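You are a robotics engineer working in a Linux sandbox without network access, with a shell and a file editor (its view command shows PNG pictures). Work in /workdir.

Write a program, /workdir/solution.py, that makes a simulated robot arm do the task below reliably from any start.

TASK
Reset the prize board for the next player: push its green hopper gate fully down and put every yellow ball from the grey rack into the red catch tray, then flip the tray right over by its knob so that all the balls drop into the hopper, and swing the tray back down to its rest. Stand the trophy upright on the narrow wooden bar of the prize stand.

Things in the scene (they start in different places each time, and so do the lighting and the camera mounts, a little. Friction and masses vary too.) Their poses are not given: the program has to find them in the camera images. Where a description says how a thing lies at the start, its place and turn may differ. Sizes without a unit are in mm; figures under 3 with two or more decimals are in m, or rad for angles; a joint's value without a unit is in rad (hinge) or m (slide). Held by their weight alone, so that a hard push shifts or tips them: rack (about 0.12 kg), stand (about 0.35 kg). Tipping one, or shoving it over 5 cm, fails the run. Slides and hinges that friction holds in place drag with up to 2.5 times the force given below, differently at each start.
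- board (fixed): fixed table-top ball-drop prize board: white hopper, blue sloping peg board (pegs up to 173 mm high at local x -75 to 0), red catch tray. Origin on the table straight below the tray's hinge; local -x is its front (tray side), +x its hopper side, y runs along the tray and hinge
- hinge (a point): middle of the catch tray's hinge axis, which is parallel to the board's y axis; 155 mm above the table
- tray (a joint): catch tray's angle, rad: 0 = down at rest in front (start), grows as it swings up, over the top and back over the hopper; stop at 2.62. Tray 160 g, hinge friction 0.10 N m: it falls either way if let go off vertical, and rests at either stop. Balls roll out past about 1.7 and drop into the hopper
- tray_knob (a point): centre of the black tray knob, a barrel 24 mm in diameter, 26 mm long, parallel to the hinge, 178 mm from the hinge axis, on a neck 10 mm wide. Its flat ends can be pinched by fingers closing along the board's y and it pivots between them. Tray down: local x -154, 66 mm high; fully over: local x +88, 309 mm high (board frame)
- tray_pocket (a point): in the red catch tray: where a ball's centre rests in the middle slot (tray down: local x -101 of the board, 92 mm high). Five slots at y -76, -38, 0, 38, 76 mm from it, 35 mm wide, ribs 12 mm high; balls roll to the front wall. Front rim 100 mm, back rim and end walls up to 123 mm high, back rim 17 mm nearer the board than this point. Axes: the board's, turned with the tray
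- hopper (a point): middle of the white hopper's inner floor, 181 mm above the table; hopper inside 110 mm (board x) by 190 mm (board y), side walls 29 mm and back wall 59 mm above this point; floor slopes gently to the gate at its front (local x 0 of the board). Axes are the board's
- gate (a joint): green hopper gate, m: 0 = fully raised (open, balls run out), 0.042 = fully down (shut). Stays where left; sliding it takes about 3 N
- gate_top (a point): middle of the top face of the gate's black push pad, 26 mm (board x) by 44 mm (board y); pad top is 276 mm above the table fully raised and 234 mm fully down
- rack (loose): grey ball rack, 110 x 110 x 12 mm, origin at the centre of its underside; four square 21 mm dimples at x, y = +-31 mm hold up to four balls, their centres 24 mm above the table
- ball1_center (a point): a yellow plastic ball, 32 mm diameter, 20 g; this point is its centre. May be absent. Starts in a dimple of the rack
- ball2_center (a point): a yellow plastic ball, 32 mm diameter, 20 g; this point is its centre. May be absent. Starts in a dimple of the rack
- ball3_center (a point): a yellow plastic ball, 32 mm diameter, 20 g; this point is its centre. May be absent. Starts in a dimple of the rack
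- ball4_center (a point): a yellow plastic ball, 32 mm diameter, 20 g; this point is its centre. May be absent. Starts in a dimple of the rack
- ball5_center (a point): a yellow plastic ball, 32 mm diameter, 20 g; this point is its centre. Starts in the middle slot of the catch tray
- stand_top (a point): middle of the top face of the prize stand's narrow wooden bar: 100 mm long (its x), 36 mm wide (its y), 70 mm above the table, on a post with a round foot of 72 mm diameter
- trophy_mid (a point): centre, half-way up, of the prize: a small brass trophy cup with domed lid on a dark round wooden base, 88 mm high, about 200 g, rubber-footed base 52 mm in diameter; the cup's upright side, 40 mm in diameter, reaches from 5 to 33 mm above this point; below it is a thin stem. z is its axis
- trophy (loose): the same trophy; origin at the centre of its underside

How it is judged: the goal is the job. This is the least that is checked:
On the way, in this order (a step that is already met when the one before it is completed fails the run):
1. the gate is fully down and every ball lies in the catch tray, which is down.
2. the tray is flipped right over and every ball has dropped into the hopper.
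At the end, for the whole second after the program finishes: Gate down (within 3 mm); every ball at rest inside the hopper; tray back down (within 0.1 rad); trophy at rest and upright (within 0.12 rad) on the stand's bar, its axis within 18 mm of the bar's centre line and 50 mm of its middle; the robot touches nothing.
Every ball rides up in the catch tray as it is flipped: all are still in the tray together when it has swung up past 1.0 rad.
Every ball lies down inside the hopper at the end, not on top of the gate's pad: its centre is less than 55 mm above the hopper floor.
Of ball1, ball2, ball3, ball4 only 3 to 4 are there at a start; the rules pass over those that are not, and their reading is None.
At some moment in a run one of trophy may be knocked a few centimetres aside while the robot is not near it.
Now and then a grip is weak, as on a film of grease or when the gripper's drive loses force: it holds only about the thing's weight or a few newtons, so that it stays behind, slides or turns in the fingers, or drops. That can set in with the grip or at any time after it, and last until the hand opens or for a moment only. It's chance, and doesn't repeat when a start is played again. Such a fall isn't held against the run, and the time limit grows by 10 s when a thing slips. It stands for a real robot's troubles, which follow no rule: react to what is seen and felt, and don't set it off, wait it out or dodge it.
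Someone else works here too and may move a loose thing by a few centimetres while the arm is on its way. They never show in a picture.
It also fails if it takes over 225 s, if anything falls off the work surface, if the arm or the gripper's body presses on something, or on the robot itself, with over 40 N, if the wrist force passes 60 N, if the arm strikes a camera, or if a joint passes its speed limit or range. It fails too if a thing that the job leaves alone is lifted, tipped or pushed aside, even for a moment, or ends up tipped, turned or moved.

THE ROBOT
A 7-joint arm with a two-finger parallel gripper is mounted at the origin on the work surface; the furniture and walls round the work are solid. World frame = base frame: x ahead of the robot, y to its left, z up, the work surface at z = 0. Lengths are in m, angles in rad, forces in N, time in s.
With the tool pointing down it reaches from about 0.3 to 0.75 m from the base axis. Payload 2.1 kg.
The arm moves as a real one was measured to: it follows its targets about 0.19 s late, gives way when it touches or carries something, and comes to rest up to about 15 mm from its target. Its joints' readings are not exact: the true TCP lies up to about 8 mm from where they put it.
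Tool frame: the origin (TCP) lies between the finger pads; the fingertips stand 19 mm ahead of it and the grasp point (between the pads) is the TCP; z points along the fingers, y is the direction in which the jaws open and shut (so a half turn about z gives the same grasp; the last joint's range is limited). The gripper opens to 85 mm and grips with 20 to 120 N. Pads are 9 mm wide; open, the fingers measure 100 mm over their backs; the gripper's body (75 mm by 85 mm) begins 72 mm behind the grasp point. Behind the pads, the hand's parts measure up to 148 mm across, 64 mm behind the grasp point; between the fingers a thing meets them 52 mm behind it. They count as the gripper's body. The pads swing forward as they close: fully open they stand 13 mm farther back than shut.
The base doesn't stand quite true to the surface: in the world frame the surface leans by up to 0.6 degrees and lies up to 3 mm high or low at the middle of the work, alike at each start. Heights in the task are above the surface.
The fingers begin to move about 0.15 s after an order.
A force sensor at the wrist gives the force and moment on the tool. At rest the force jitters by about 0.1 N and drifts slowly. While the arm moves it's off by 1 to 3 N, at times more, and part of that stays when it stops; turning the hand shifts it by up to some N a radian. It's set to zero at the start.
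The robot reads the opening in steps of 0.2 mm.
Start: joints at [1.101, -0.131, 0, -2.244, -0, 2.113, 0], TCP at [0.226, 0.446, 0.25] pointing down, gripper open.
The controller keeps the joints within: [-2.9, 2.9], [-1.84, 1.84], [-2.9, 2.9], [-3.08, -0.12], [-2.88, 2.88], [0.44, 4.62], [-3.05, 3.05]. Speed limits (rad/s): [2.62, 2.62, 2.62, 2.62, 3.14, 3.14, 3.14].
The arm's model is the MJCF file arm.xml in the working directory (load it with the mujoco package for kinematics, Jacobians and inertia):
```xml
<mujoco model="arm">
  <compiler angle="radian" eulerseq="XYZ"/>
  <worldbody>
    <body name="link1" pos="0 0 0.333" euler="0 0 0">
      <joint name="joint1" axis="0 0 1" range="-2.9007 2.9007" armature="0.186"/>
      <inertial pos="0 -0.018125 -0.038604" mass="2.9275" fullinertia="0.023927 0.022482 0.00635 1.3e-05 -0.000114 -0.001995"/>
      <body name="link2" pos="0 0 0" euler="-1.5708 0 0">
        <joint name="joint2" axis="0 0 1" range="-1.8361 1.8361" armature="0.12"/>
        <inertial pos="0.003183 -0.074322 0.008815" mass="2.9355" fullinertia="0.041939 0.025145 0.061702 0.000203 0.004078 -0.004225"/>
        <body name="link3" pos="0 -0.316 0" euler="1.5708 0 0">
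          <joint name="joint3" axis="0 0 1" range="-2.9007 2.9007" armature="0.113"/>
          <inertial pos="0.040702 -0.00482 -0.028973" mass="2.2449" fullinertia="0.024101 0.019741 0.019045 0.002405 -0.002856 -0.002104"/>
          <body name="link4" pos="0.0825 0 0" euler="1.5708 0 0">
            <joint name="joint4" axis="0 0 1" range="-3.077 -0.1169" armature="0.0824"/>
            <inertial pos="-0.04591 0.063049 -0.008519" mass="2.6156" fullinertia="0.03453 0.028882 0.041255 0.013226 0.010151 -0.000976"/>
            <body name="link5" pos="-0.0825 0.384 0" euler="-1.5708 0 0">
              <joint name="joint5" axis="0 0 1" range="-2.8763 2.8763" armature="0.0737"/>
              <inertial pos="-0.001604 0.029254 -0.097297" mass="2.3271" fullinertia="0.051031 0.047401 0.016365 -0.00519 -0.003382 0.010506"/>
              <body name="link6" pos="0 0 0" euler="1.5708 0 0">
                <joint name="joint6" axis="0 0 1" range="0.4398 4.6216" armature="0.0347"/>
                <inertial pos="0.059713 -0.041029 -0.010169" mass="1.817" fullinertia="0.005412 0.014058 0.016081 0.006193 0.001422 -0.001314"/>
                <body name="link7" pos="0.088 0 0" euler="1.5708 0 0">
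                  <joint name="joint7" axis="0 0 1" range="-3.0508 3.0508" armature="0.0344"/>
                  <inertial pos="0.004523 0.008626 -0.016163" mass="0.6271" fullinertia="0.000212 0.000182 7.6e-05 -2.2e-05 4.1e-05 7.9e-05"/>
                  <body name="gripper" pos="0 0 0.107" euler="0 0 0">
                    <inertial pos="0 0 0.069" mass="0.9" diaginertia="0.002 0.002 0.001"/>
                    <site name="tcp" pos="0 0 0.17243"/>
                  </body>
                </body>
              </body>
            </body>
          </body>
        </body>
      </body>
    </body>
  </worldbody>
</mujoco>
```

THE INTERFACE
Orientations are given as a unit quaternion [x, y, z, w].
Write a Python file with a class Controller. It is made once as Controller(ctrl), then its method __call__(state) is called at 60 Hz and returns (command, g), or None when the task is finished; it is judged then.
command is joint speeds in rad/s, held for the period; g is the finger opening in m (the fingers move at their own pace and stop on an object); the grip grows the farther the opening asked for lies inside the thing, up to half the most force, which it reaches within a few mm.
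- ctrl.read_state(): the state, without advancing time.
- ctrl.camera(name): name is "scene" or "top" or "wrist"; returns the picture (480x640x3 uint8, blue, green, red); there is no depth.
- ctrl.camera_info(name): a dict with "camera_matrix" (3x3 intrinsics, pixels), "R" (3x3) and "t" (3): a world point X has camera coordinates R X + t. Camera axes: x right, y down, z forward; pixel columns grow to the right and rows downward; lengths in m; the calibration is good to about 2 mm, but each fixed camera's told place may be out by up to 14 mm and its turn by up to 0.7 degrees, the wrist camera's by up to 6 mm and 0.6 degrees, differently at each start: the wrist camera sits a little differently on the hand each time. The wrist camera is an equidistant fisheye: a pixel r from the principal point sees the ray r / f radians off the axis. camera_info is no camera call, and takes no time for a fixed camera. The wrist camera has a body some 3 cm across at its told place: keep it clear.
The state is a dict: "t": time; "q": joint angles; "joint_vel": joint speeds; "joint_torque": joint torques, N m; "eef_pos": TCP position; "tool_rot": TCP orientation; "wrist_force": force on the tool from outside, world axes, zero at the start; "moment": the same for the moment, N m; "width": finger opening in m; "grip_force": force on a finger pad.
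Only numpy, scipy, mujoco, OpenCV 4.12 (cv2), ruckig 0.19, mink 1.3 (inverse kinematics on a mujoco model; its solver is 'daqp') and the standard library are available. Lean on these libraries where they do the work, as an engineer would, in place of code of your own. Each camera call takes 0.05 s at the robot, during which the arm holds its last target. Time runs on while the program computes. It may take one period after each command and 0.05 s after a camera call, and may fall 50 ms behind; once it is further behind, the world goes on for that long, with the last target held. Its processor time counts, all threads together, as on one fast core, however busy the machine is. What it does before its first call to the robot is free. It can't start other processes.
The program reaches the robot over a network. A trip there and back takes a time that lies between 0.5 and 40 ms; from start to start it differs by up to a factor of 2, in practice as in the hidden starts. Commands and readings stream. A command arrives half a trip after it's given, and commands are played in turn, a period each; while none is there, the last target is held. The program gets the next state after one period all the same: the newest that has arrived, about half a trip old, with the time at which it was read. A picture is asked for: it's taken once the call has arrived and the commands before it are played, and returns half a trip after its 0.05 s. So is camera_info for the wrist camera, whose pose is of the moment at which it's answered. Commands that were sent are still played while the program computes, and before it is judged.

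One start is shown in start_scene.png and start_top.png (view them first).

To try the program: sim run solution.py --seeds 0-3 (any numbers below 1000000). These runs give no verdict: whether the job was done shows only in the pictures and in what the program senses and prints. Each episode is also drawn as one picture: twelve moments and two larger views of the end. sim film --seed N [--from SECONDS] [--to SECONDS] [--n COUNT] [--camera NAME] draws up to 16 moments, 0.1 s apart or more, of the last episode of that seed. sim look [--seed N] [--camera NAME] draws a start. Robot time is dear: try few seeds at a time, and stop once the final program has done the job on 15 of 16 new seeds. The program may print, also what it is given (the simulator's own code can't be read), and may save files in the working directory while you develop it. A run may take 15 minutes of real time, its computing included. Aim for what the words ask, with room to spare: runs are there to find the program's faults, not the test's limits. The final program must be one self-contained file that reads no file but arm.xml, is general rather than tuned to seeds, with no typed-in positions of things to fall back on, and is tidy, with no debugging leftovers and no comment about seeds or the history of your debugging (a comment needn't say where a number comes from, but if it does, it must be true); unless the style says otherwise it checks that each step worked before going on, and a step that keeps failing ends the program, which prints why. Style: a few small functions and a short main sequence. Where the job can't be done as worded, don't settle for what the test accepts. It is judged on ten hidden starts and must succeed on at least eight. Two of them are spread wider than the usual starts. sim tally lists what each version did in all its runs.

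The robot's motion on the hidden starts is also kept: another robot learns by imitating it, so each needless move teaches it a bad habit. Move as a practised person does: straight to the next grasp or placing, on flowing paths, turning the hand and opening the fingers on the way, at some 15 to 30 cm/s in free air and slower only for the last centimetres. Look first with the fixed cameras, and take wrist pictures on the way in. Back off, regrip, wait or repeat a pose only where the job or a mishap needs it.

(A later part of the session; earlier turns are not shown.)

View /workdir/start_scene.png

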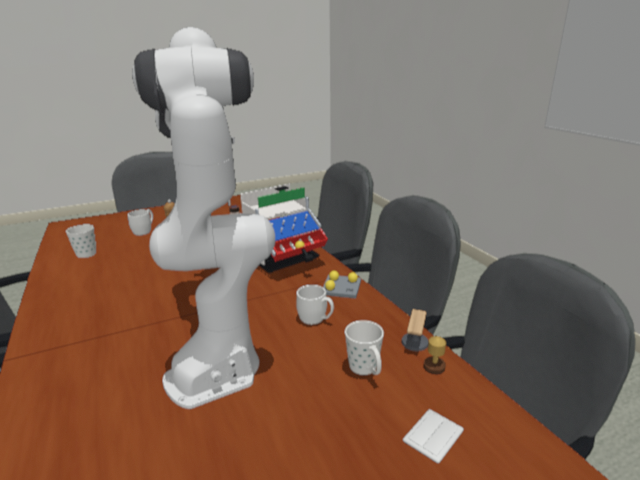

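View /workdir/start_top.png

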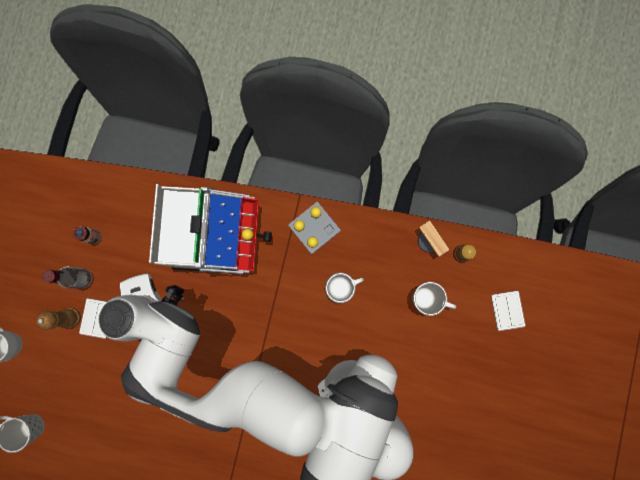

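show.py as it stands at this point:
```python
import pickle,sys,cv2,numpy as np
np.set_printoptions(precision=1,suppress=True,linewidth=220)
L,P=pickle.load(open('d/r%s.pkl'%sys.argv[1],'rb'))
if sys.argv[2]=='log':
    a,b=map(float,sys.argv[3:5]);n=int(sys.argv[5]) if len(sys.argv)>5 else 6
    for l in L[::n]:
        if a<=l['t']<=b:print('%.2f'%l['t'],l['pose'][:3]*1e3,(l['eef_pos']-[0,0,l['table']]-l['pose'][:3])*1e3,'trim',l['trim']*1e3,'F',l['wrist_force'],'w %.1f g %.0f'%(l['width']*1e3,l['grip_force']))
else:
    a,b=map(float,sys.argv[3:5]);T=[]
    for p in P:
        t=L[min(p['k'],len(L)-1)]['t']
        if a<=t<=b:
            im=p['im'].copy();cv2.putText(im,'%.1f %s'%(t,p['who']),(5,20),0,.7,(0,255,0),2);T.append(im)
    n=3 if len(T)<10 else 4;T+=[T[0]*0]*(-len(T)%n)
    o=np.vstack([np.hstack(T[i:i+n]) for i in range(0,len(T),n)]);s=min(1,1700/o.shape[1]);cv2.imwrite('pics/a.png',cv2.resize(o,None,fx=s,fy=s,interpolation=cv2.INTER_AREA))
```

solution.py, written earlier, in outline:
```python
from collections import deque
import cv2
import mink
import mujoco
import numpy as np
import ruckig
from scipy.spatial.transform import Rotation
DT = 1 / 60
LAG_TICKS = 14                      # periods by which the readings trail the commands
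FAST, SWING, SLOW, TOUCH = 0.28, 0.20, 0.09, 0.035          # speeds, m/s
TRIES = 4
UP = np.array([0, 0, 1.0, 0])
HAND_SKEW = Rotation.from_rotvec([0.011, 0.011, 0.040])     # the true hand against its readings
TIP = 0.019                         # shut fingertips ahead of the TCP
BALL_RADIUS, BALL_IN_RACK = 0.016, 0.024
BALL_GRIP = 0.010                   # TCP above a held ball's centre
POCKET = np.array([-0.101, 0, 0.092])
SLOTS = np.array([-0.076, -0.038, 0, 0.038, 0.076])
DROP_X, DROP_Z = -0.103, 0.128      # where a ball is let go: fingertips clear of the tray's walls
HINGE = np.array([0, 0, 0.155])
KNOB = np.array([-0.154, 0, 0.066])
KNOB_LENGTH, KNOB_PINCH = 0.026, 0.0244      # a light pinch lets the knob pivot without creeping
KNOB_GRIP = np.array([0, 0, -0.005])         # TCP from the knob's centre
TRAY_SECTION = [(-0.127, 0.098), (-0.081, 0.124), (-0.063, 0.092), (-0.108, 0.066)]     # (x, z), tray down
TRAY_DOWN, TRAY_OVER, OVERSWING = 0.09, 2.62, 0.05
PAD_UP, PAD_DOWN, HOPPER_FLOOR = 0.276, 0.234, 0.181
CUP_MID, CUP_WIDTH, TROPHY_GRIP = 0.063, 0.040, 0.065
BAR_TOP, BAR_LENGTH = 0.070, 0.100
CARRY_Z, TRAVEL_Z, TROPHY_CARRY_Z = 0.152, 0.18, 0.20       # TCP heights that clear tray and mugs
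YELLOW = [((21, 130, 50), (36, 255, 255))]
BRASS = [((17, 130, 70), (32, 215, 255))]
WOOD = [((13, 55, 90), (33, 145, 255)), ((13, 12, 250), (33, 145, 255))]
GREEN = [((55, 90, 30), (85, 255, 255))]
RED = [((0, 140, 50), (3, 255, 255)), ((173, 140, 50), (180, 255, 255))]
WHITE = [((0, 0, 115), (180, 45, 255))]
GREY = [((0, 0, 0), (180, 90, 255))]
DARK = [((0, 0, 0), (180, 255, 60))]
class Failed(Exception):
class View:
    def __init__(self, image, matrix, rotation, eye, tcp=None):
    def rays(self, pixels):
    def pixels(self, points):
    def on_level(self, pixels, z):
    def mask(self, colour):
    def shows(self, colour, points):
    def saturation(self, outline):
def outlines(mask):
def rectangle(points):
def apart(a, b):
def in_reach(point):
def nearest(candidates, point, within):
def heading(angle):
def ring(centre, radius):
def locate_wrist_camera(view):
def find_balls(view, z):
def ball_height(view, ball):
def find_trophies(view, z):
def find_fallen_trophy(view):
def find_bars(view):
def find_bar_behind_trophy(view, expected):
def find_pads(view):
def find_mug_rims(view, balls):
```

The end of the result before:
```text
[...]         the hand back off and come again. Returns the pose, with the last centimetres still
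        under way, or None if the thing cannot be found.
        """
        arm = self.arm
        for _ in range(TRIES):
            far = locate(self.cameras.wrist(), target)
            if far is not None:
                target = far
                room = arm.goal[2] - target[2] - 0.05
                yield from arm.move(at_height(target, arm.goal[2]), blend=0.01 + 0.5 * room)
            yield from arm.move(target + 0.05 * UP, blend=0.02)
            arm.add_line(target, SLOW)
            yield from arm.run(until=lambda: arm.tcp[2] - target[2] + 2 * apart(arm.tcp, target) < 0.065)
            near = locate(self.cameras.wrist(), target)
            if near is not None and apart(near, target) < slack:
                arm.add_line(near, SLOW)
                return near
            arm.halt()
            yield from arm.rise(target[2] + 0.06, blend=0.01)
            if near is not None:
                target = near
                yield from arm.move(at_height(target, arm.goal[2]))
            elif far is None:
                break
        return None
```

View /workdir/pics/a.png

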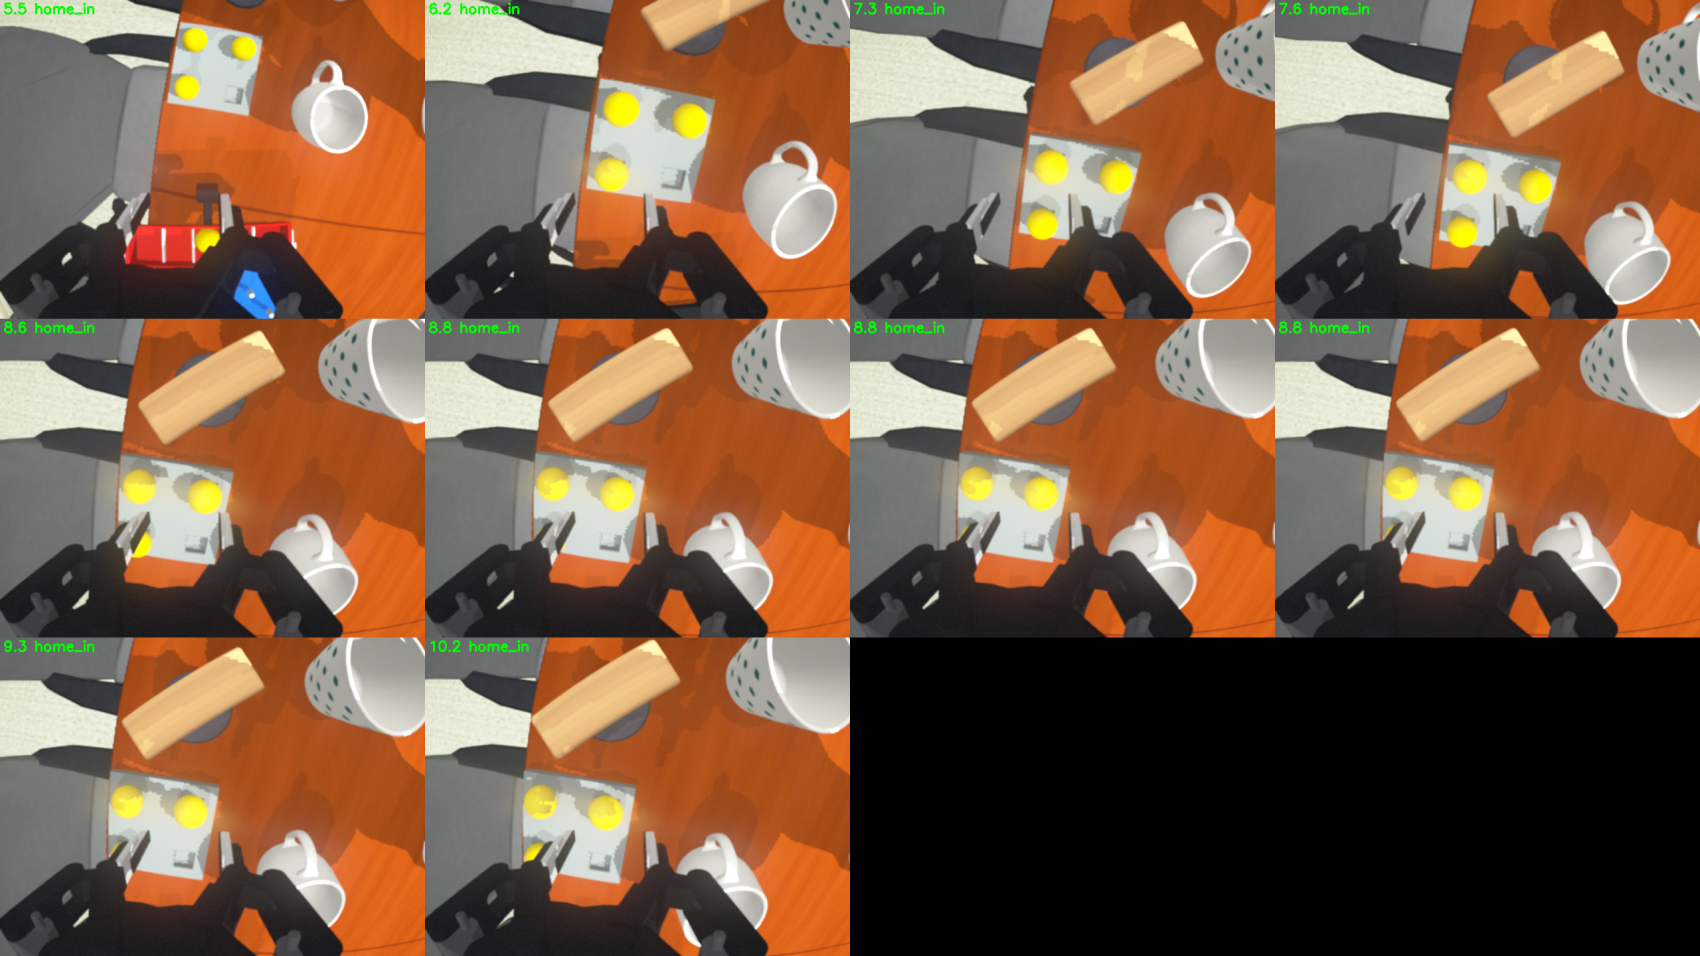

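```bash
cd /workdir && cat > sat.py <<'E'
import pickle,sys,cv2,numpy as np
from solution import *
L,P=pickle.load(open('d/r%s.pkl'%sys.argv[1],'rb'))
for p in P:
    t=L[min(p['k'],len(L)-1)]['t']
    if float(sys.argv[2])<=t<=float(sys.argv[3]):
        v=View(p['im'],*p['a'])
        s=''
        for o in outlines(v.mask(YELLOW)):
            px,r=cv2.minEnclosingCircle(o);c=v.on_level(px,.024)
            size=(r+.5)/v.focal*np.linalg.norm(c-v.eye)/BALL_RADIUS
            m=cv2.fillPoly(np.zeros((480,640),np.uint8),[o],1)>0
            s+=' | %s sz%.2f fill%.2f hsv%s'%(np.int32(px),size,m.sum()/np.pi/r/r,np.int32(np.median(v.hsv[m],axis=0)))
        print('%.1f'%t,s)
E
python sat.py 3425 0 12
```

```bash
cd /workdir && python show.py 5400 log 30.5 43 10; python show.py 5400 pics 30 46; ls d | wc -l
```

```text
0.0 
0.0  | [354 245] sz1.01 fill1.03 hsv[ 25 189 205] | [358 225] sz0.99 fill1.02 hsv[ 25 191 148] | [274 223] sz0.99 fill1.01 hsv[ 25 194 140] | [337 220] sz1.02 fill1.02 hsv[ 25 189 207]
1.8  | [223  92] sz1.22 fill0.94 hsv[ 27 255 230]
2.4  | [295 112] sz1.22 fill0.94 hsv[ 27 254 236]
5.5  | [313 361] sz1.31 fill0.79 hsv[ 28 255 242] | [281 131] sz1.02 fill0.99 hsv[ 30 255 255] | [366  72] sz1.04 fill0.96 hsv[ 29 255 253] | [293  59] sz1.04 fill0.96 hsv[ 29 255 254]
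6.2  | [279 262] sz1.02 fill0.95 hsv[ 29 180 254] | [397 181] sz1.01 fill0.98 hsv[ 29 241 254] | [295 163] sz1.01 fill0.99 hsv[ 30 253 255]
7.3  | [288 337] sz1.04 fill0.97 hsv[ 29 238 253] | [400 266] sz1.01 fill0.98 hsv[ 29 226 253] | [302 250] sz1.00 fill0.99 hsv[ 29 197 254]
7.6  | [281 349] sz1.04 fill0.96 hsv[ 29 236 253] | [391 280] sz1.00 fill0.98 hsv[ 29 214 253] | [293 265] sz1.00 fill0.98 hsv[ 29 185 254]
8.6  | [210 339] sz0.97 fill0.47 hsv[ 29 243 254] | [308 267] sz1.00 fill0.98 hsv[ 29 189 254] | [209 252] sz1.02 fill0.97 hsv[ 28 176 250]
8.8  | [289 263] sz1.00 fill0.98 hsv[ 29 186 254] | [192 248] sz1.02 fill0.97 hsv[ 27 175 244]
8.8  | [172 318] sz0.28 fill0.39 hsv[ 25 161 182] | [287 262] sz1.00 fill0.99 hsv[ 29 184 254] | [190 247] sz1.02 fill0.98 hsv[ 27 177 245]
8.8  | [172 319] sz0.41 fill0.30 hsv[ 25 167 189] | [286 262] sz1.00 fill0.98 hsv[ 29 184 254] | [190 247] sz1.02 fill0.97 hsv[ 27 176 244]
9.3  | [173 317] sz0.36 fill0.34 hsv[ 25 168 188] | [286 261] sz1.00 fill0.98 hsv[ 29 183 254] | [191 246] sz1.02 fill0.97 hsv[ 27 174 245]
10.2  | [164 323] sz0.83 fill0.45 hsv[ 27 210 230] | [271 263] sz1.00 fill0.98 hsv[ 28 176 249] | [173 247] sz1.02 fill0.97 hsv[ 27 171 236]
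11.4  | [281 273] sz1.02 fill0.96 hsv[ 29 179 254] | [397 199] sz1.01 fill0.97 hsv[ 29 240 254] | [298 179] sz1.01 fill0.99 hsv[ 30 251 255]
```

```text
30.52 [430.9 366.8 300.9] [ -4.6 -15.3   6.3] trim [0.1 0.  0. ] F [-1.5 -1.5  3.5] w 25.1 g 39
30.68 [430.8 369.4 299.2] [ -4.7 -14.5   6.3] trim [0.1 0.  0. ] F [-1.1 -1.8  4.7] w 25.1 g 40
30.85 [430.8 369.4 299.2] [ -4.9 -10.9   4.4] trim [0.1 0.  0. ] F [-1.8 -1.5  4. ] w 25.1 g 40
31.02 [430.8 369.4 299.2] [-4.9 -9.2  3.5] trim [0.1 0.  0. ] F [-1.8 -0.2  2.2] w 25.1 g 40
31.23 [430.8 369.3 299.3] [-5.  -7.5  2.5] trim [0.1 0.  0. ] F [-2.  -0.4  2.7] w 25.1 g 40
31.40 [431.1 361.1 304.3] [-5.2  0.7 -2.5] trim [0.1 0.  0. ] F [-2.2 -0.1  2.9] w 25.1 g 40
31.57 [432.  334.6 316.7] [ -5.8  26.9 -14.6] trim [0.1 0.  0. ] F [-5.5  1.1  0.6] w 25.1 g 39
31.73 [433.1 302.7 325.3] [ -6.3  49.8 -18.7] trim [0. 0. 0.] F [-7.3  4.8 -2. ] w 25.1 g 40
31.90 [434.2 269.7 327.8] [ -6.4  59.4 -11.9] trim [0. 0. 0.] F [-8.2  4.8 -1.3] w 25.1 g 41
32.07 [435.4 236.8 324.2] [-6.  58.5 -0.7] trim [0. 0. 0.] F [-9.9  3.8 -0.2] w 25.1 g 41
32.23 [436.4 205.1 314.5] [-5.7 54.3  9.9] trim [0. 0. 0.] F [-6.2  3.9  0.5] w 25.1 g 41
32.40 [437.4 175.8 299.1] [-5.1 48.9 19.4] trim [0. 0. 0.] F [-7.7  3.4  4. ] w 25.1 g 42
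32.57 [438.3 149.9 278.6] [-4.6 43.6 28.2] trim [0. 0. 0.] F [-6.4  3.4  4.5] w 25.1 g 42
32.73 [439.1 128.2 253.6] [-3.9 36.4 35.5] trim [0. 0. 0.] F [-5.9  0.7  5.5] w 25.1 g 41
32.90 [439.6 111.5 225. ] [-3.3 27.6 40.6] trim [0. 0. 0.] F [-4.7  0.4  3.7] w 25.1 g 39
33.07 [440.  100.4 193.8] [-2.6 19.2 44.8] trim [0. 0. 0.] F [-2.7  0.2  2.7] w 25.1 g 36
33.23 [440.2  95.3 161.1] [-2.  10.4 47.5] trim [0. 0. 0.] F [-1.3 -0.5  3.9] w 25.1 g 34
33.40 [440.2  96.3 128. ] [-1.3  1.3 48. ] trim [0. 0. 0.] F [-0.9 -1.5  4. ] w 25.1 g 34
33.57 [439.9 103.4  95.7] [-0.7 -7.5 47.2] trim [0. 0. 0.] F [-0.8 -0.2  4. ] w 25.1 g 34
33.73 [439.6 112.5  72.9] [ -0.4 -12.2  38. ] trim [0. 0. 0.] F [-0.1  1.4  2.2] w 25.1 g 33
33.90 [439.5 115.7  66.6] [-0.5 -7.1 17.7] trim [0. 0. 0.] F [-1.3  1.2  1.8] w 25.1 g 34
34.07 [439.4 118.5  61.5] [-0.6 -4.   9.8] trim [0. 0. 0.] F [-0.5  1.6  2.5] w 25.1 g 34
34.23 [439.3 121.5  56.5] [-0.6 -4.9 10.8] trim [0. 0. 0.] F [-0.6  0.5  2.4] w 25.1 g 33
34.40 [439.2 123.4  53.4] [-0.6 -5.2 10.8] trim [0. 0. 0.] F [-0.5 -0.3  3. ] w 25.1 g 33
34.57 [439.2 123.4  53.4] [-0.4 -3.9  8.6] trim [0. 0. 0.] F [-4.8 -3.4 10.6] w 25.1 g 34
34.73 [439.2 123.4  53.4] [-0.4 -3.9  8.6] trim [0. 0. 0.] F [-5.3 -2.9  9.9] w 25.1 g 34
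34.90 [439.2 123.4  53.4] [-2.  -3.9  6. ] trim [0. 0. 0.] F [0.3 0.7 0.8] w 41.1 g 0
35.07 [439.2 123.4  56.8] [-4.4 -4.1 -2.1] trim [ 1.4  1.5 -1.1] F [-0.   0.2  0.2] w 47.9 g 0
35.23 [439.2 123.4  80.4] [ -3.7  -3.2 -26.1] trim [ 3.3  3.1 -1.2] F [-0.4  0.1  0.1] w 47.9 g 0
35.40 [439.2 123.4 123.6] [  2.5  -0.2 -60. ] trim [ 3.4  3.7 -1.2] F [-0.5 -0.3 -0.8] w 47.9 g 0
35.62 [439.3 122.4 162.7] [ 10.    4.2 -51.7] trim [ 0.6  3.  -1.2] F [-0.8 -0.2  1.5] w 47.9 g 0
35.79 [439.6 113.1 185.1] [  8.3  13.4 -37.8] trim [-1.6  2.3 -1.2] F [0.4 0.6 1.8] w 47.9 g 0
35.96 [439.7 109.9 212.5] [  3.2  12.6 -38.8] trim [-1.6  2.3 -1.2] F [-0.1  0.6  0.6] w 47.9 g 0
36.12 [439.7 109.9 241.5] [  0.8   7.1 -44.1] trim [-2.2 -0.3 -1.2] F [-0.7  1.6 -0.4] w 47.9 g 0
36.29 [439.7 109.9 243. ] [  0.9   5.1 -17.4] trim [-2.5 -2.7 -1.2] F [ 0.1 -0.4  1. ] w 47.9 g 0
36.46 [439.7 109.9 228.4] [ 0.9  3.2 11.7] trim [-2.9 -4.4  0.2] F [-0.1 -0.2  1.5] w 47.9 g 0
36.62 [439.7 109.9 221.5] [-2.5  0.5 12.7] trim [-2.7 -5.2  0.2] F [ 0.2 -0.3  0.8] w 47.9 g 0
36.79 [439.7 109.9 221.5] [-5.6 -1.3  2.6] trim [-1.3 -5.1 -0.2] F [ 0.2  0.6 -0.2] w 47.9 g 0
36.96 [439.7 109.9 221.5] [-5.1 -1.4 -0.7] trim [-1.3 -5.1 -0.2] F [ 0.1  0.4 -0. ] w 44.4 g 0
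37.12 [439.7 109.9 221.5] [-4.9 -1.4 -0.8] trim [-1.3 -5.1 -0.2] F [-0.4  0.   0.6] w 24.5 g 0
37.29 [439.7 109.9 221.5] [-4.8 -1.3 -0.8] trim [-1.3 -5.1 -0.2] F [-0.4  0.3  0.5] w 24.4 g 0
37.46 [439.7 109.9 221.5] [-4.8 -1.3 -0.8] trim [-1.3 -5.1 -0.2] F [-0.1  0.3  0.3] w 24.4 g 0
37.62 [439.8 107.6 215.9] [-4.9  1.   4.8] trim [-1.3 -5.1 -0.2] F [-0.2  0.2  0.1] w 23.0 g 0
37.79 [439.8 106.3 212.5] [-4.   1.2  6.5] trim [-1.3 -5.1 -0.2] F [-0.4  0.3  1. ] w 0.3 g 0
37.96 [439.8 106.3 212.5] [-4.1 -1.2  1.4] trim [-1.3 -5.1 -0.2] F [-0.7 -0.4 -0.1] w 18.4 g 0
38.12 [439.8 106.3 212.5] [-4.  -1.5  0. ] trim [-1.3 -5.1 -0.2] F [-0.3 -0.   0.6] w 43.4 g 0
38.29 [439.8 106.3 215.8] [-3.9 -1.5 -3.3] trim [ 0.2 -4.5 -0.2] F [0.2 0.1 0.4] w 49.9 g 0
38.46 [439.8 106.3 239.3] [ -3.6  -1.4 -26.5] trim [ 1.7 -3.9 -0.2] F [-0.6  0.1 -0.1] w 49.9 g 0
38.62 [439.8 106.3 282.6] [  0.9  -0.3 -59.4] trim [ 2.3 -3.6 -0.2] F [-0.6  0.8 -1.3] w 49.9 g 0
38.79 [439.8 106.3 329.1] [  4.6   0.8 -70.3] trim [ 1.  -3.7 -0.2] F [1.7 1.6 0.2] w 49.9 g 0
38.96 [439.7 109.5 369.9] [  4.9  -2.1 -60.6] trim [-1.1 -4.2 -0.2] F [-0.1 -0.8  0.6] w 49.9 g 0
39.12 [438.9 132.7 388.4] [  2.6 -25.4 -32.4] trim [-1.3 -3.8 -0.2] F [-1.2 -1.4  1.6] w 71.0 g 0
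39.29 [437.4 175.6 390. ] [  1.7 -55.4  -6.3] trim [-0.8 -2.3 -0.1] F [ 0.  -2.9 -0.1] w 85.0 g 0
39.46 [435.9 221.7 390. ] [ -0.7 -62.8  -0.2] trim [-0.5 -1.4 -0.1] F [-0.7 -0.4  0.8] w 85.0 g 0
39.62 [434.6 258.5 390. ] [ -4.3 -50.4  -2.8] trim [-0.3 -0.8 -0. ] F [0.9 0.3 0.8] w 85.0 g 0
39.79 [434.1 272.1 390. ] [ -6.  -22.4  -5.3] trim [-0.2 -0.5 -0. ] F [-0.3  2.8 -0.1] w 85.0 g 0
39.96 [434.1 272.7 390. ] [-4.3 -1.7 -6.8] trim [ 0.4 -0.7  0.8] F [-0.   0.9 -0.3] w 85.0 g 0
40.12 [434.1 272.7 390. ] [-1.3  1.1 -6.3] trim [ 1.5 -1.2  3.7] F [-0.   0.5 -0.3] w 85.0 g 0
40.34 [434.2 271.1 390. ] [ 0.3  1.5 -1.6] trim [ 1.6 -1.4  5.2] F [0.5 0.5 0.1] w 85.0 g 0
40.51 [434.8 252.5 390. ] [-0.1 19.4  0.2] trim [ 1.5 -1.3  5.1] F [-0.3  0.6  0.2] w 85.0 g 0
40.67 [436.2 212.  390. ] [ 1.7 50.8 -0.1] trim [ 0.9 -0.8  3. ] F [-1.2  2.   0.5] w 85.0 g 0
40.84 [437.6 170.2 389.7] [ 7.9 60.9 -0.4] trim [ 0.5 -0.5  1.8] F [0.4 2.5 0.2] w 85.0 g 0
41.01 [438.3 149.1 378. ] [12.3 35.7 10.9] trim [ 0.3 -0.3  1.1] F [ 1.7 -0.7 -0.7] w 85.0 g 0
41.17 [438.4 146.8 342.9] [ 8.7  6.3 40.1] trim [ 0.2 -0.2  0.8] F [-0.5 -1.9  1.1] w 85.0 g 0
41.34 [438.4 146.8 296.7] [ 5.9  0.9 59.5] trim [-2.3 -0.2  0.8] F [ 0.9 -0.2  2.2] w 85.0 g 0
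41.51 [438.4 146.8 250.3] [ 2.   1.8 59.9] trim [-3.9 -0.8  0.8] F [-0.5  1.   0.2] w 85.0 g 0
41.67 [438.4 146.8 204. ] [-2.   0.9 57.3] trim [-3.8 -1.4  0.8] F [ 1.6 -0.3 -1.3] w 85.0 g 0
41.84 [438.4 146.8 166.8] [-4.4 -0.1 48.2] trim [-2.4 -1.5  0.8] F [-0.4 -0.3 -0.5] w 85.0 g 0
42.01 [438.4 146.8 152.9] [-5.7 -0.9 22.1] trim [-0.2 -1.3  0.8] F [ 0.1 -0.  -1.9] w 85.0 g 0
42.17 [438.4 146.8 152.4] [-4.9 -0.8  0.8] trim [ 2.1 -0.9  1.4] F [ 0.6  0.1 -0.8] w 85.0 g 0
42.34 [438.4 146.8 152.4] [-3.4 -0.3 -3.1] trim [ 3.7 -0.7  2.6] F [-0.2  0.   0.6] w 85.0 g 0
42.62 [438.5 145.2 152.5] [-1.   2.1 -1.2] trim [ 4.6 -0.8  3.4] F [-0.3 -0.2  0.3] w 85.0 g 0
42.78 [439.3 126.8 153.9] [-1.1 19.9 -2.1] trim [ 4.7 -0.8  3.5] F [-0.3  1.3 -0.3] w 69.1 g 0
42.95 [441.2  86.3 156.9] [ 0.7 49.1 -5.1] trim [ 2.8 -0.5  2.1] F [0.1 1.4 1.1] w 66.0 g 0
42
```

View /workdir/pics/a.png

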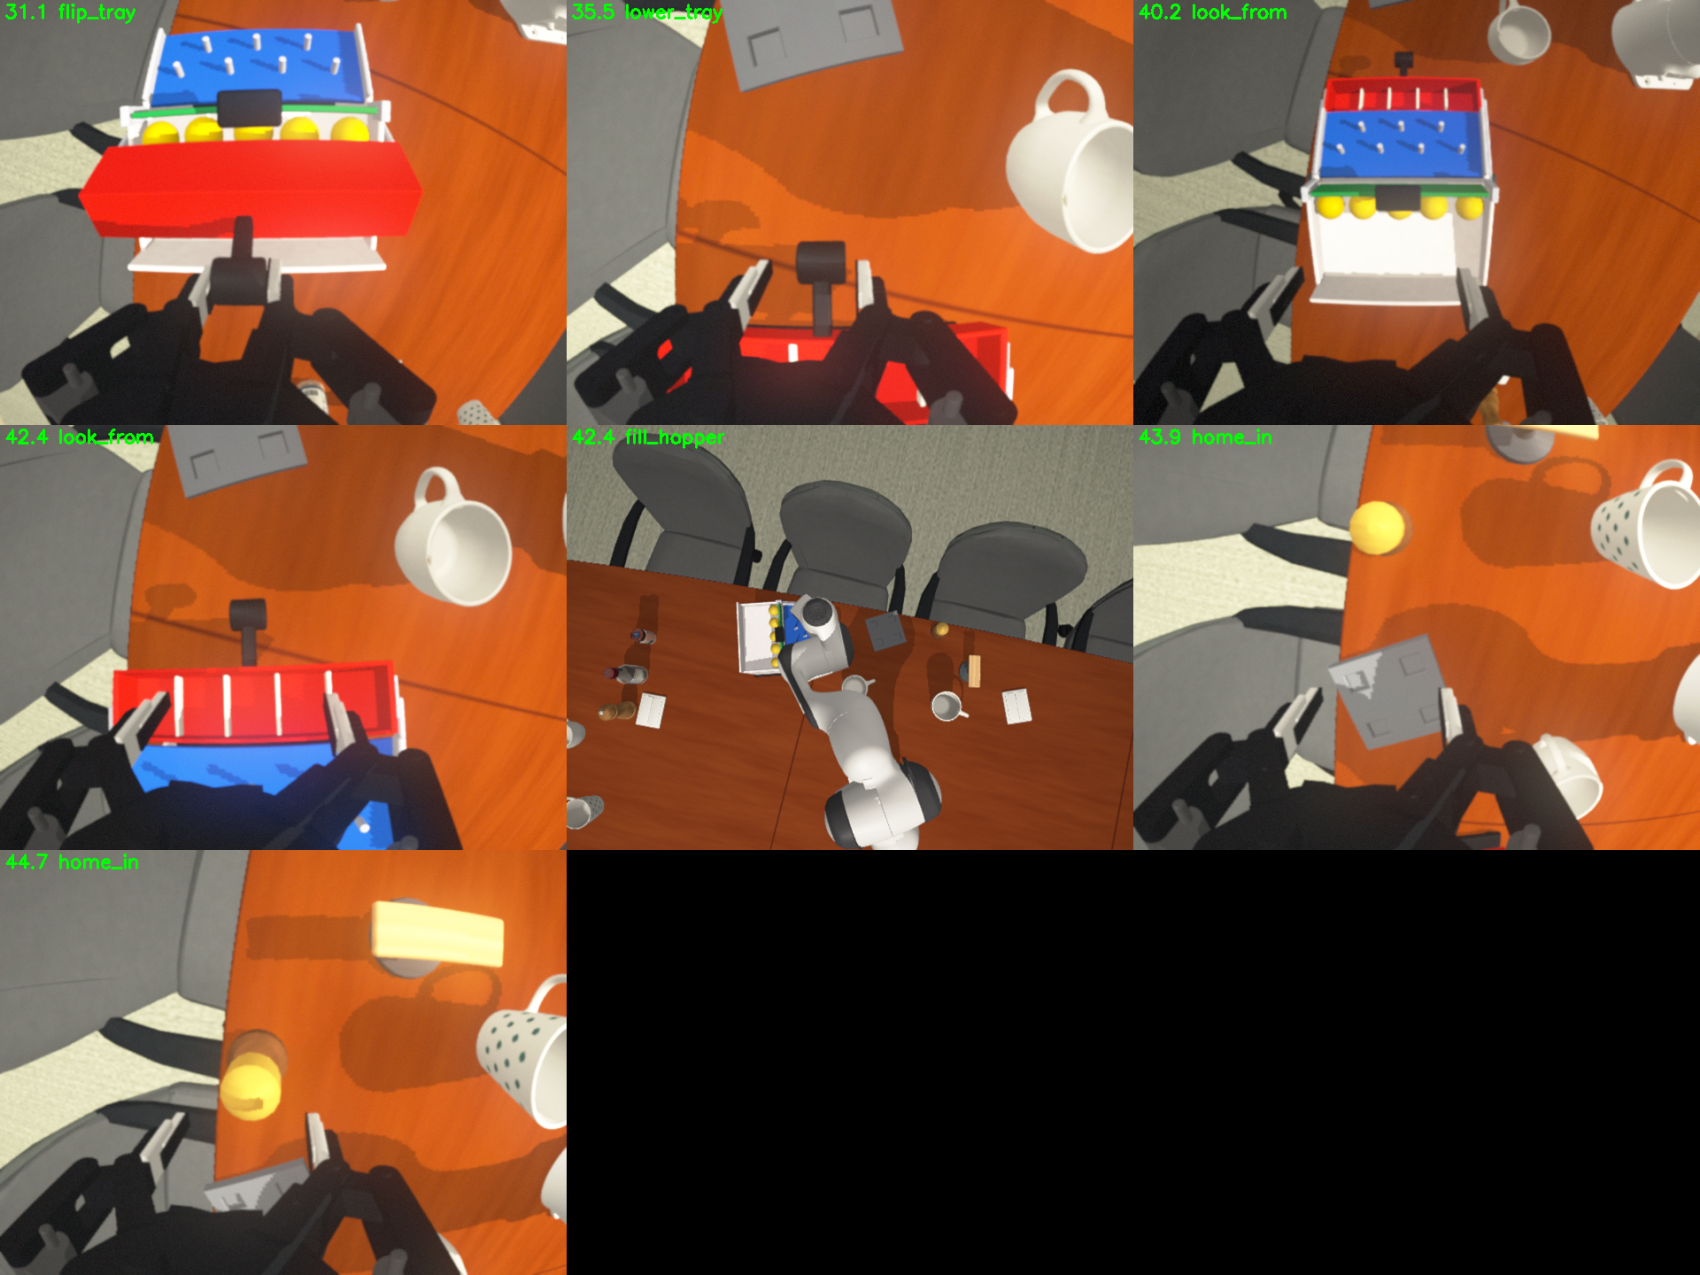

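```bash
cd /workdir && cat > sat2.py <<'E'
import pickle,sys,cv2,glob,numpy as np
from solution import *
T=[];rows=[]
for f in sorted(glob.glob('d/r*.pkl')):
    L,P=pickle.load(open(f,'rb'))
    try:
        top=View(P[1]['im'],*P[1]['a']);b=Board(top)
    except Exception as e: print(f,e);continue
    cups=[c for c in find_trophies(top,CUP_MID) if apart(c,b.origin)>.2]
    loose=b.loose_balls(top)
    print(f,'loose',len(loose),'cups',len(cups),[round(min(apart(c,l) for l in loose),3) for c in cups],'bars',len(find_bars(top)), [round(min(apart(c,l) for l in loose),3) for c in find_bars(top)])
    for p in P[1:]:
        v=View(p['im'],*p['a'])
        for o in outlines(v.mask(YELLOW)):
            px,r=cv2.minEnclosingCircle(o);c=v.on_level(px,.024)
            size=(r+.5)/v.focal*np.linalg.norm(c-v.eye)/BALL_RADIUS
            x,y,_=b.local(v.on_level(px,POCKET[2]))
            if not .75<size<1.3 or (-0.125 < x < 0.15 and abs(y) < 0.11) or not in_reach(c): continue
            isb=min(apart(c,l) for l in loose)<.025
            fill=cv2.contourArea(o)/np.pi/r/r
            rows.append((v.fisheye,isb,size,fill,v.saturation(o)))
            if not isb or (v.fisheye and v.saturation(o)<187):
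                im=cv2.getRectSubPix(p['im'],(int(r*3+4),)*2,px);im=cv2.resize(im,(130,130))
                cv2.putText(im,'%s%d %.2f %.2f'%('WT'[not v.fisheye],isb,size,fill),(1,12),0,.42,(255,255,255),1);cv2.putText(im,'S%d %s'%(v.saturation(o),f[3:-4]),(1,125),0,.42,(255,255,255),1);T.append((isb,im))
R=np.array(rows,float)
for w in (0,1):
    for i in (0,1):
        r=R[(R[:,0]==w)&(R[:,1]==i)]
        if len(r):print('wrist',w,'ball',i,len(r),np.round(np.percentile(r[:,2:],[0,2,50,98,100],axis=0).T,2).tolist())
T=[t[1] for t in sorted(T,key=lambda t:t[0])][:130];T+=[T[0]*0]*(-len(T)%13)
cv2.imwrite('pics/a.png',np.vstack([np.hstack(T[i:i+13]) for i in range(0,len(T),13)]))
E
python sat2.py
```

```text
d/r2566.pkl loose 4 cups 1 [np.float64(0.132)] bars 1 [np.float64(0.331)]
d/r2848.pkl loose 3 cups 1 [np.float64(0.168)] bars 1 [np.float64(0.253)]
d/r2986.pkl loose 3 cups 1 [np.float64(0.211)] bars 1 [np.float64(0.349)]
d/r3306.pkl loose 3 cups 1 [np.float64(0.436)] bars 1 [np.float64(0.325)]
d/r3425.pkl loose 3 cups 1 [np.float64(0.231)] bars 1 [np.float64(0.097)]
d/r3436.pkl loose 2 cups 1 [np.float64(0.096)] bars 1 [np.float64(0.394)]
d/r3474.pkl loose 4 cups 1 [np.float64(0.314)] bars 1 [np.float64(0.176)]
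d/r4411.pkl loose 4 cups 1 [np.float64(0.1)] bars 1 [np.float64(0.181)]
d/r471.pkl loose 4 cups 1 [np.float64(0.295)] bars 1 [np.float64(0.464)]
d/r5012.pkl loose 4 cups 1 [np.float64(0.252)] bars 1 [np.float64(0.146)]
d/r508.pkl loose 4 cups 1 [np.float64(0.474)] bars 1 [np.float64(0.173)]
d/r5308.pkl loose 4 cups 1 [np.float64(0.162)] bars 1 [np.float64(0.347)]
d/r5321.pkl loose 3 cups 1 [np.float64(0.47)] bars 1 [np.float64(0.328)]
d/r5400.pkl loose 4 cups 1 [np.float64(0.183)] bars 1 [np.float64(0.261)]
d/r5925.pkl loose 4 cups 1 [np.float64(0.268)] bars 1 [np.float64(0.353)]
d/r5993.pkl loose 3 cups 1 [np.float64(0.231)] bars 1 [np.float64(0.32)]
Traceback (most recent call last):
  File "/workdir/sat2.py", line 11, in <module>
    print(f,'loose',len(loose),'cups',len(cups),[round(min(apart(c,l) for l in loose),3) for c in cups],'bars',len(find_bars(top)), [round(min(apart(c,l) for l in loose),3) for c in find_bars(top)])
                                                       ~~~^^^^^^^^^^^^^^^^^^^^^^^^^^^
ValueError: min() iterable argument is empty
```

```bash
cd /workdir && sed -i 's/loose=b.loose_balls(top)$/loose=b.loose_balls(top)\n    if len(loose)<3: cv2.imwrite("pics\/top_%s.png"%f[3:-4],P[1]["im"]);print("FEW",f,len(loose),len(L),P[1]["who"],top.fisheye);continue/' sat2.py && python sat2.py | sed 's/np.float64//g'; ls -l --time-style=full-iso d | awk '{print $7,$9}' | sort | tr '\n' ' '; python sat.py 3436 0 6
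```

View /workdir/pics/a.png

```text
d/r2566.pkl loose 4 cups 1 [(0.132)] bars 1 [(0.331)]
d/r2848.pkl loose 3 cups 1 [(0.168)] bars 1 [(0.253)]
d/r2986.pkl loose 3 cups 1 [(0.211)] bars 1 [(0.349)]
d/r3306.pkl loose 3 cups 1 [(0.436)] bars 1 [(0.325)]
d/r3425.pkl loose 3 cups 1 [(0.231)] bars 1 [(0.097)]
FEW d/r3436.pkl 2 2286 __init__ True
d/r3474.pkl loose 4 cups 1 [(0.314)] bars 1 [(0.176)]
d/r4411.pkl loose 4 cups 1 [(0.1)] bars 1 [(0.181)]
d/r471.pkl loose 4 cups 1 [(0.295)] bars 1 [(0.464)]
d/r5012.pkl loose 4 cups 1 [(0.252)] bars 1 [(0.146)]
d/r508.pkl loose 4 cups 1 [(0.474)] bars 1 [(0.173)]
d/r5308.pkl loose 4 cups 1 [(0.162)] bars 1 [(0.347)]
d/r5321.pkl loose 3 cups 1 [(0.47)] bars 1 [(0.328)]
d/r5400.pkl loose 4 cups 1 [(0.183)] bars 1 [(0.261)]
d/r5925.pkl loose 4 cups 1 [(0.268)] bars 1 [(0.353)]
d/r5993.pkl loose 3 cups 1 [(0.231)] bars 1 [(0.32)]
FEW d/r6055.pkl 0 2314 __init__ True
d/r6099.pkl loose 4 cups 1 [(0.317)] bars 1 [(0.223)]
d/r6624.pkl loose 4 cups 1 [(0.314)] bars 1 [(0.176)]
d/r832.pkl loose 4 cups 1 [(0.474)] bars 1 [(0.173)]
FEW d/r9082.pkl 0 2040 __init__ True
d/r9238.pkl loose 3 cups 1 [(0.419)] bars 1 [(0.249)]
d/r9278.pkl loose 4 cups 1 [(0.386)] bars 1 [(0.26)]
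d/r9808.pkl loose 4 cups 1 [(0.324)] bars 1 [(0.18)]
d/r9860.pkl loose 3 cups 1 [(0.419)] bars 1 [(0.249)]
d/r9902.pkl loose 3 cups 1 [(0.202)] bars 1 [(0.106)]
wrist 0 ball 0 5 [[1.13, 1.13, 1.15, 1.24, 1.24], [0.67, 0.67, 0.72, 0.73, 0.73], [156.0, 156.0, 188.0, 192.96, 193.0]]
wrist 0 ball 1 89 [[0.85, 0.92, 0.99, 1.04, 1.04], [0.52, 0.79, 0.84, 0.87, 0.89], [176.5, 177.0, 186.0, 192.12, 194.0]]
wrist 1 ball 0 57 [[0.75, 0.76, 1.01, 1.29, 1.29], [0.18, 0.19, 0.84, 0.96, 0.96], [146.0, 153.68, 253.0, 255.0, 255.0]]
wrist 1 ball 1 462 [[0.76, 0.94, 1.02, 1.12, 1.17], [0.26, 0.44, 0.93, 0.96, 0.96], [171.0, 176.0, 255.0, 255.0, 255.0]]
  06:37:01.705211956 g0_927936.pkl 06:37:02.360868166 g1_420736.pkl 06:37:02.436804602 g2_366732.pkl 06:37:02.519699387 g3_305157.pkl 06:37:07.542770258 g4_531138.pkl 06:37:08.305883302 g5_650452.pkl 06:37:08.429102955 g6_873765.pkl 06:37:08.781748814 g7_489044.pkl 06:37:13.078631256 g8_272267.pkl 06:37:13.876567130 g9_168710.pkl 06:37:13.981341724 g10_957314.pkl 06:37:14.066631293 g11_296049.pkl 06:40:07.586637635 s4047.pkl 06:40:07.642637637 s4123.pkl 06:40:07.970637649 s3841.pkl 06:40:11.534637779 s4375.pkl 06:57:15.578675207 r5993.pkl 06:57:24.082675518 r6055.pkl 06:57:25.158675557 r9082.pkl 06:57:28.102675665 r3436.pkl 07:01:08.002683702 r832.pkl 07:01:08.842683732 r6624.pkl 07:01:10.970683810 r5308.pkl 07:01:45.110685058 r5321.pkl 07:01:55.690685445 r3306.pkl 07:01:57.502685511 r9808.pkl 07:02:05.226685793 r9278.pkl 07:03:38.738689211 r9860.pkl 07:08:14.562699292 r3474.pkl 07:09:43.654702548 r508.pkl 07:12:34.278708785 r2566.pkl 07:12:43.474709121 r6099.pkl 07:15:41.334715621 r5925.pkl 07:20:27.558726083 r5012.pkl 07:20:29.930726169 r471.pkl 07:25:46.210737729 r2848.pkl 07:25:51.686737929 r4411.pkl 07:27:56.090742476 r2986.pkl 07:28:01.882742688 r9238.pkl 07:40:43.638770529 r3425.pkl 07:41:24.206772012 r5400.pkl 07:41:35.026772408 r9902.pkl 0.0  | [ 1 99] sz0.24 fill0.69 hsv[ 24 246 210] | [11 88] sz0.20 fill0.78 hsv[ 24 245 170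] | [ 0 75] sz0.21 fill0.47 hsv[ 24 216  85] | [19 50] sz0.52 fill0.55 hsv[ 25 249 170] | [13 15] sz0.56 fill0.91 hsv[ 25 253 157]
0.0  | [280 237] sz0.97 fill1.03 hsv[ 23 195 217] | [335 236] sz0.96 fill0.99 hsv[ 23 187 213] | [314 234] sz0.94 fill1.03 hsv[ 23 189 213] | [338 216] sz0.92 fill1.10 hsv[ 23 189 214] | [317 213] sz0.95 fill1.01 hsv[ 23 187 217]
1.6  | [224  79] sz1.22 fill0.89 hsv[ 28 255 253] | [170  29] sz1.08 fill0.95 hsv[ 28 253 249] | [213  23] sz1.06 fill0.97 hsv[ 28 254 250]
2.2  | [289 113] sz1.17 fill1.00 hsv[ 25 252 175] | [277  43] sz1.02 fill0.97 hsv[ 28 255 251] | [229  40] sz1.04 fill0.98 hsv[ 28 255 250] | [285   1] sz0.98 fill0.49 hsv[ 26 255 233] | [237   1] sz0.91 fill0.39 hsv[ 25 254 220]
5.0  | [314 276] sz1.25 fill0.97 hsv[ 25 254 199] | [291 148] sz1.02 fill0.98 hsv[ 25 249 174] | [224 141] sz1.01 fill0.97 hsv[ 29 255 254] | [300  80] sz0.99 fill0.98 hsv[ 29 255 254] | [231  74] sz1.02 fill0.97 hsv[ 29 255 253] | [282   1] sz0.23 fill0.68 hsv[ 21 167 129] | [274   2] sz0.22 fill0.92 hsv[ 21 165 131]
5.8  | [287 268] sz1.00 fill0.99 hsv[ 25 250 192] | [190 257] sz1.04 fill0.96 hsv[ 25 250 191] | [298 167] sz1.00 fill0.98 hsv[ 25 251 194] | [194 158] sz1.02 fill0.96 hsv[ 29 255 255] | [271  43] sz0.20 fill0.45 hsv[ 21 164 147] | [239  16] sz1.73 fill0.60 hsv[ 25 161 250]
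```

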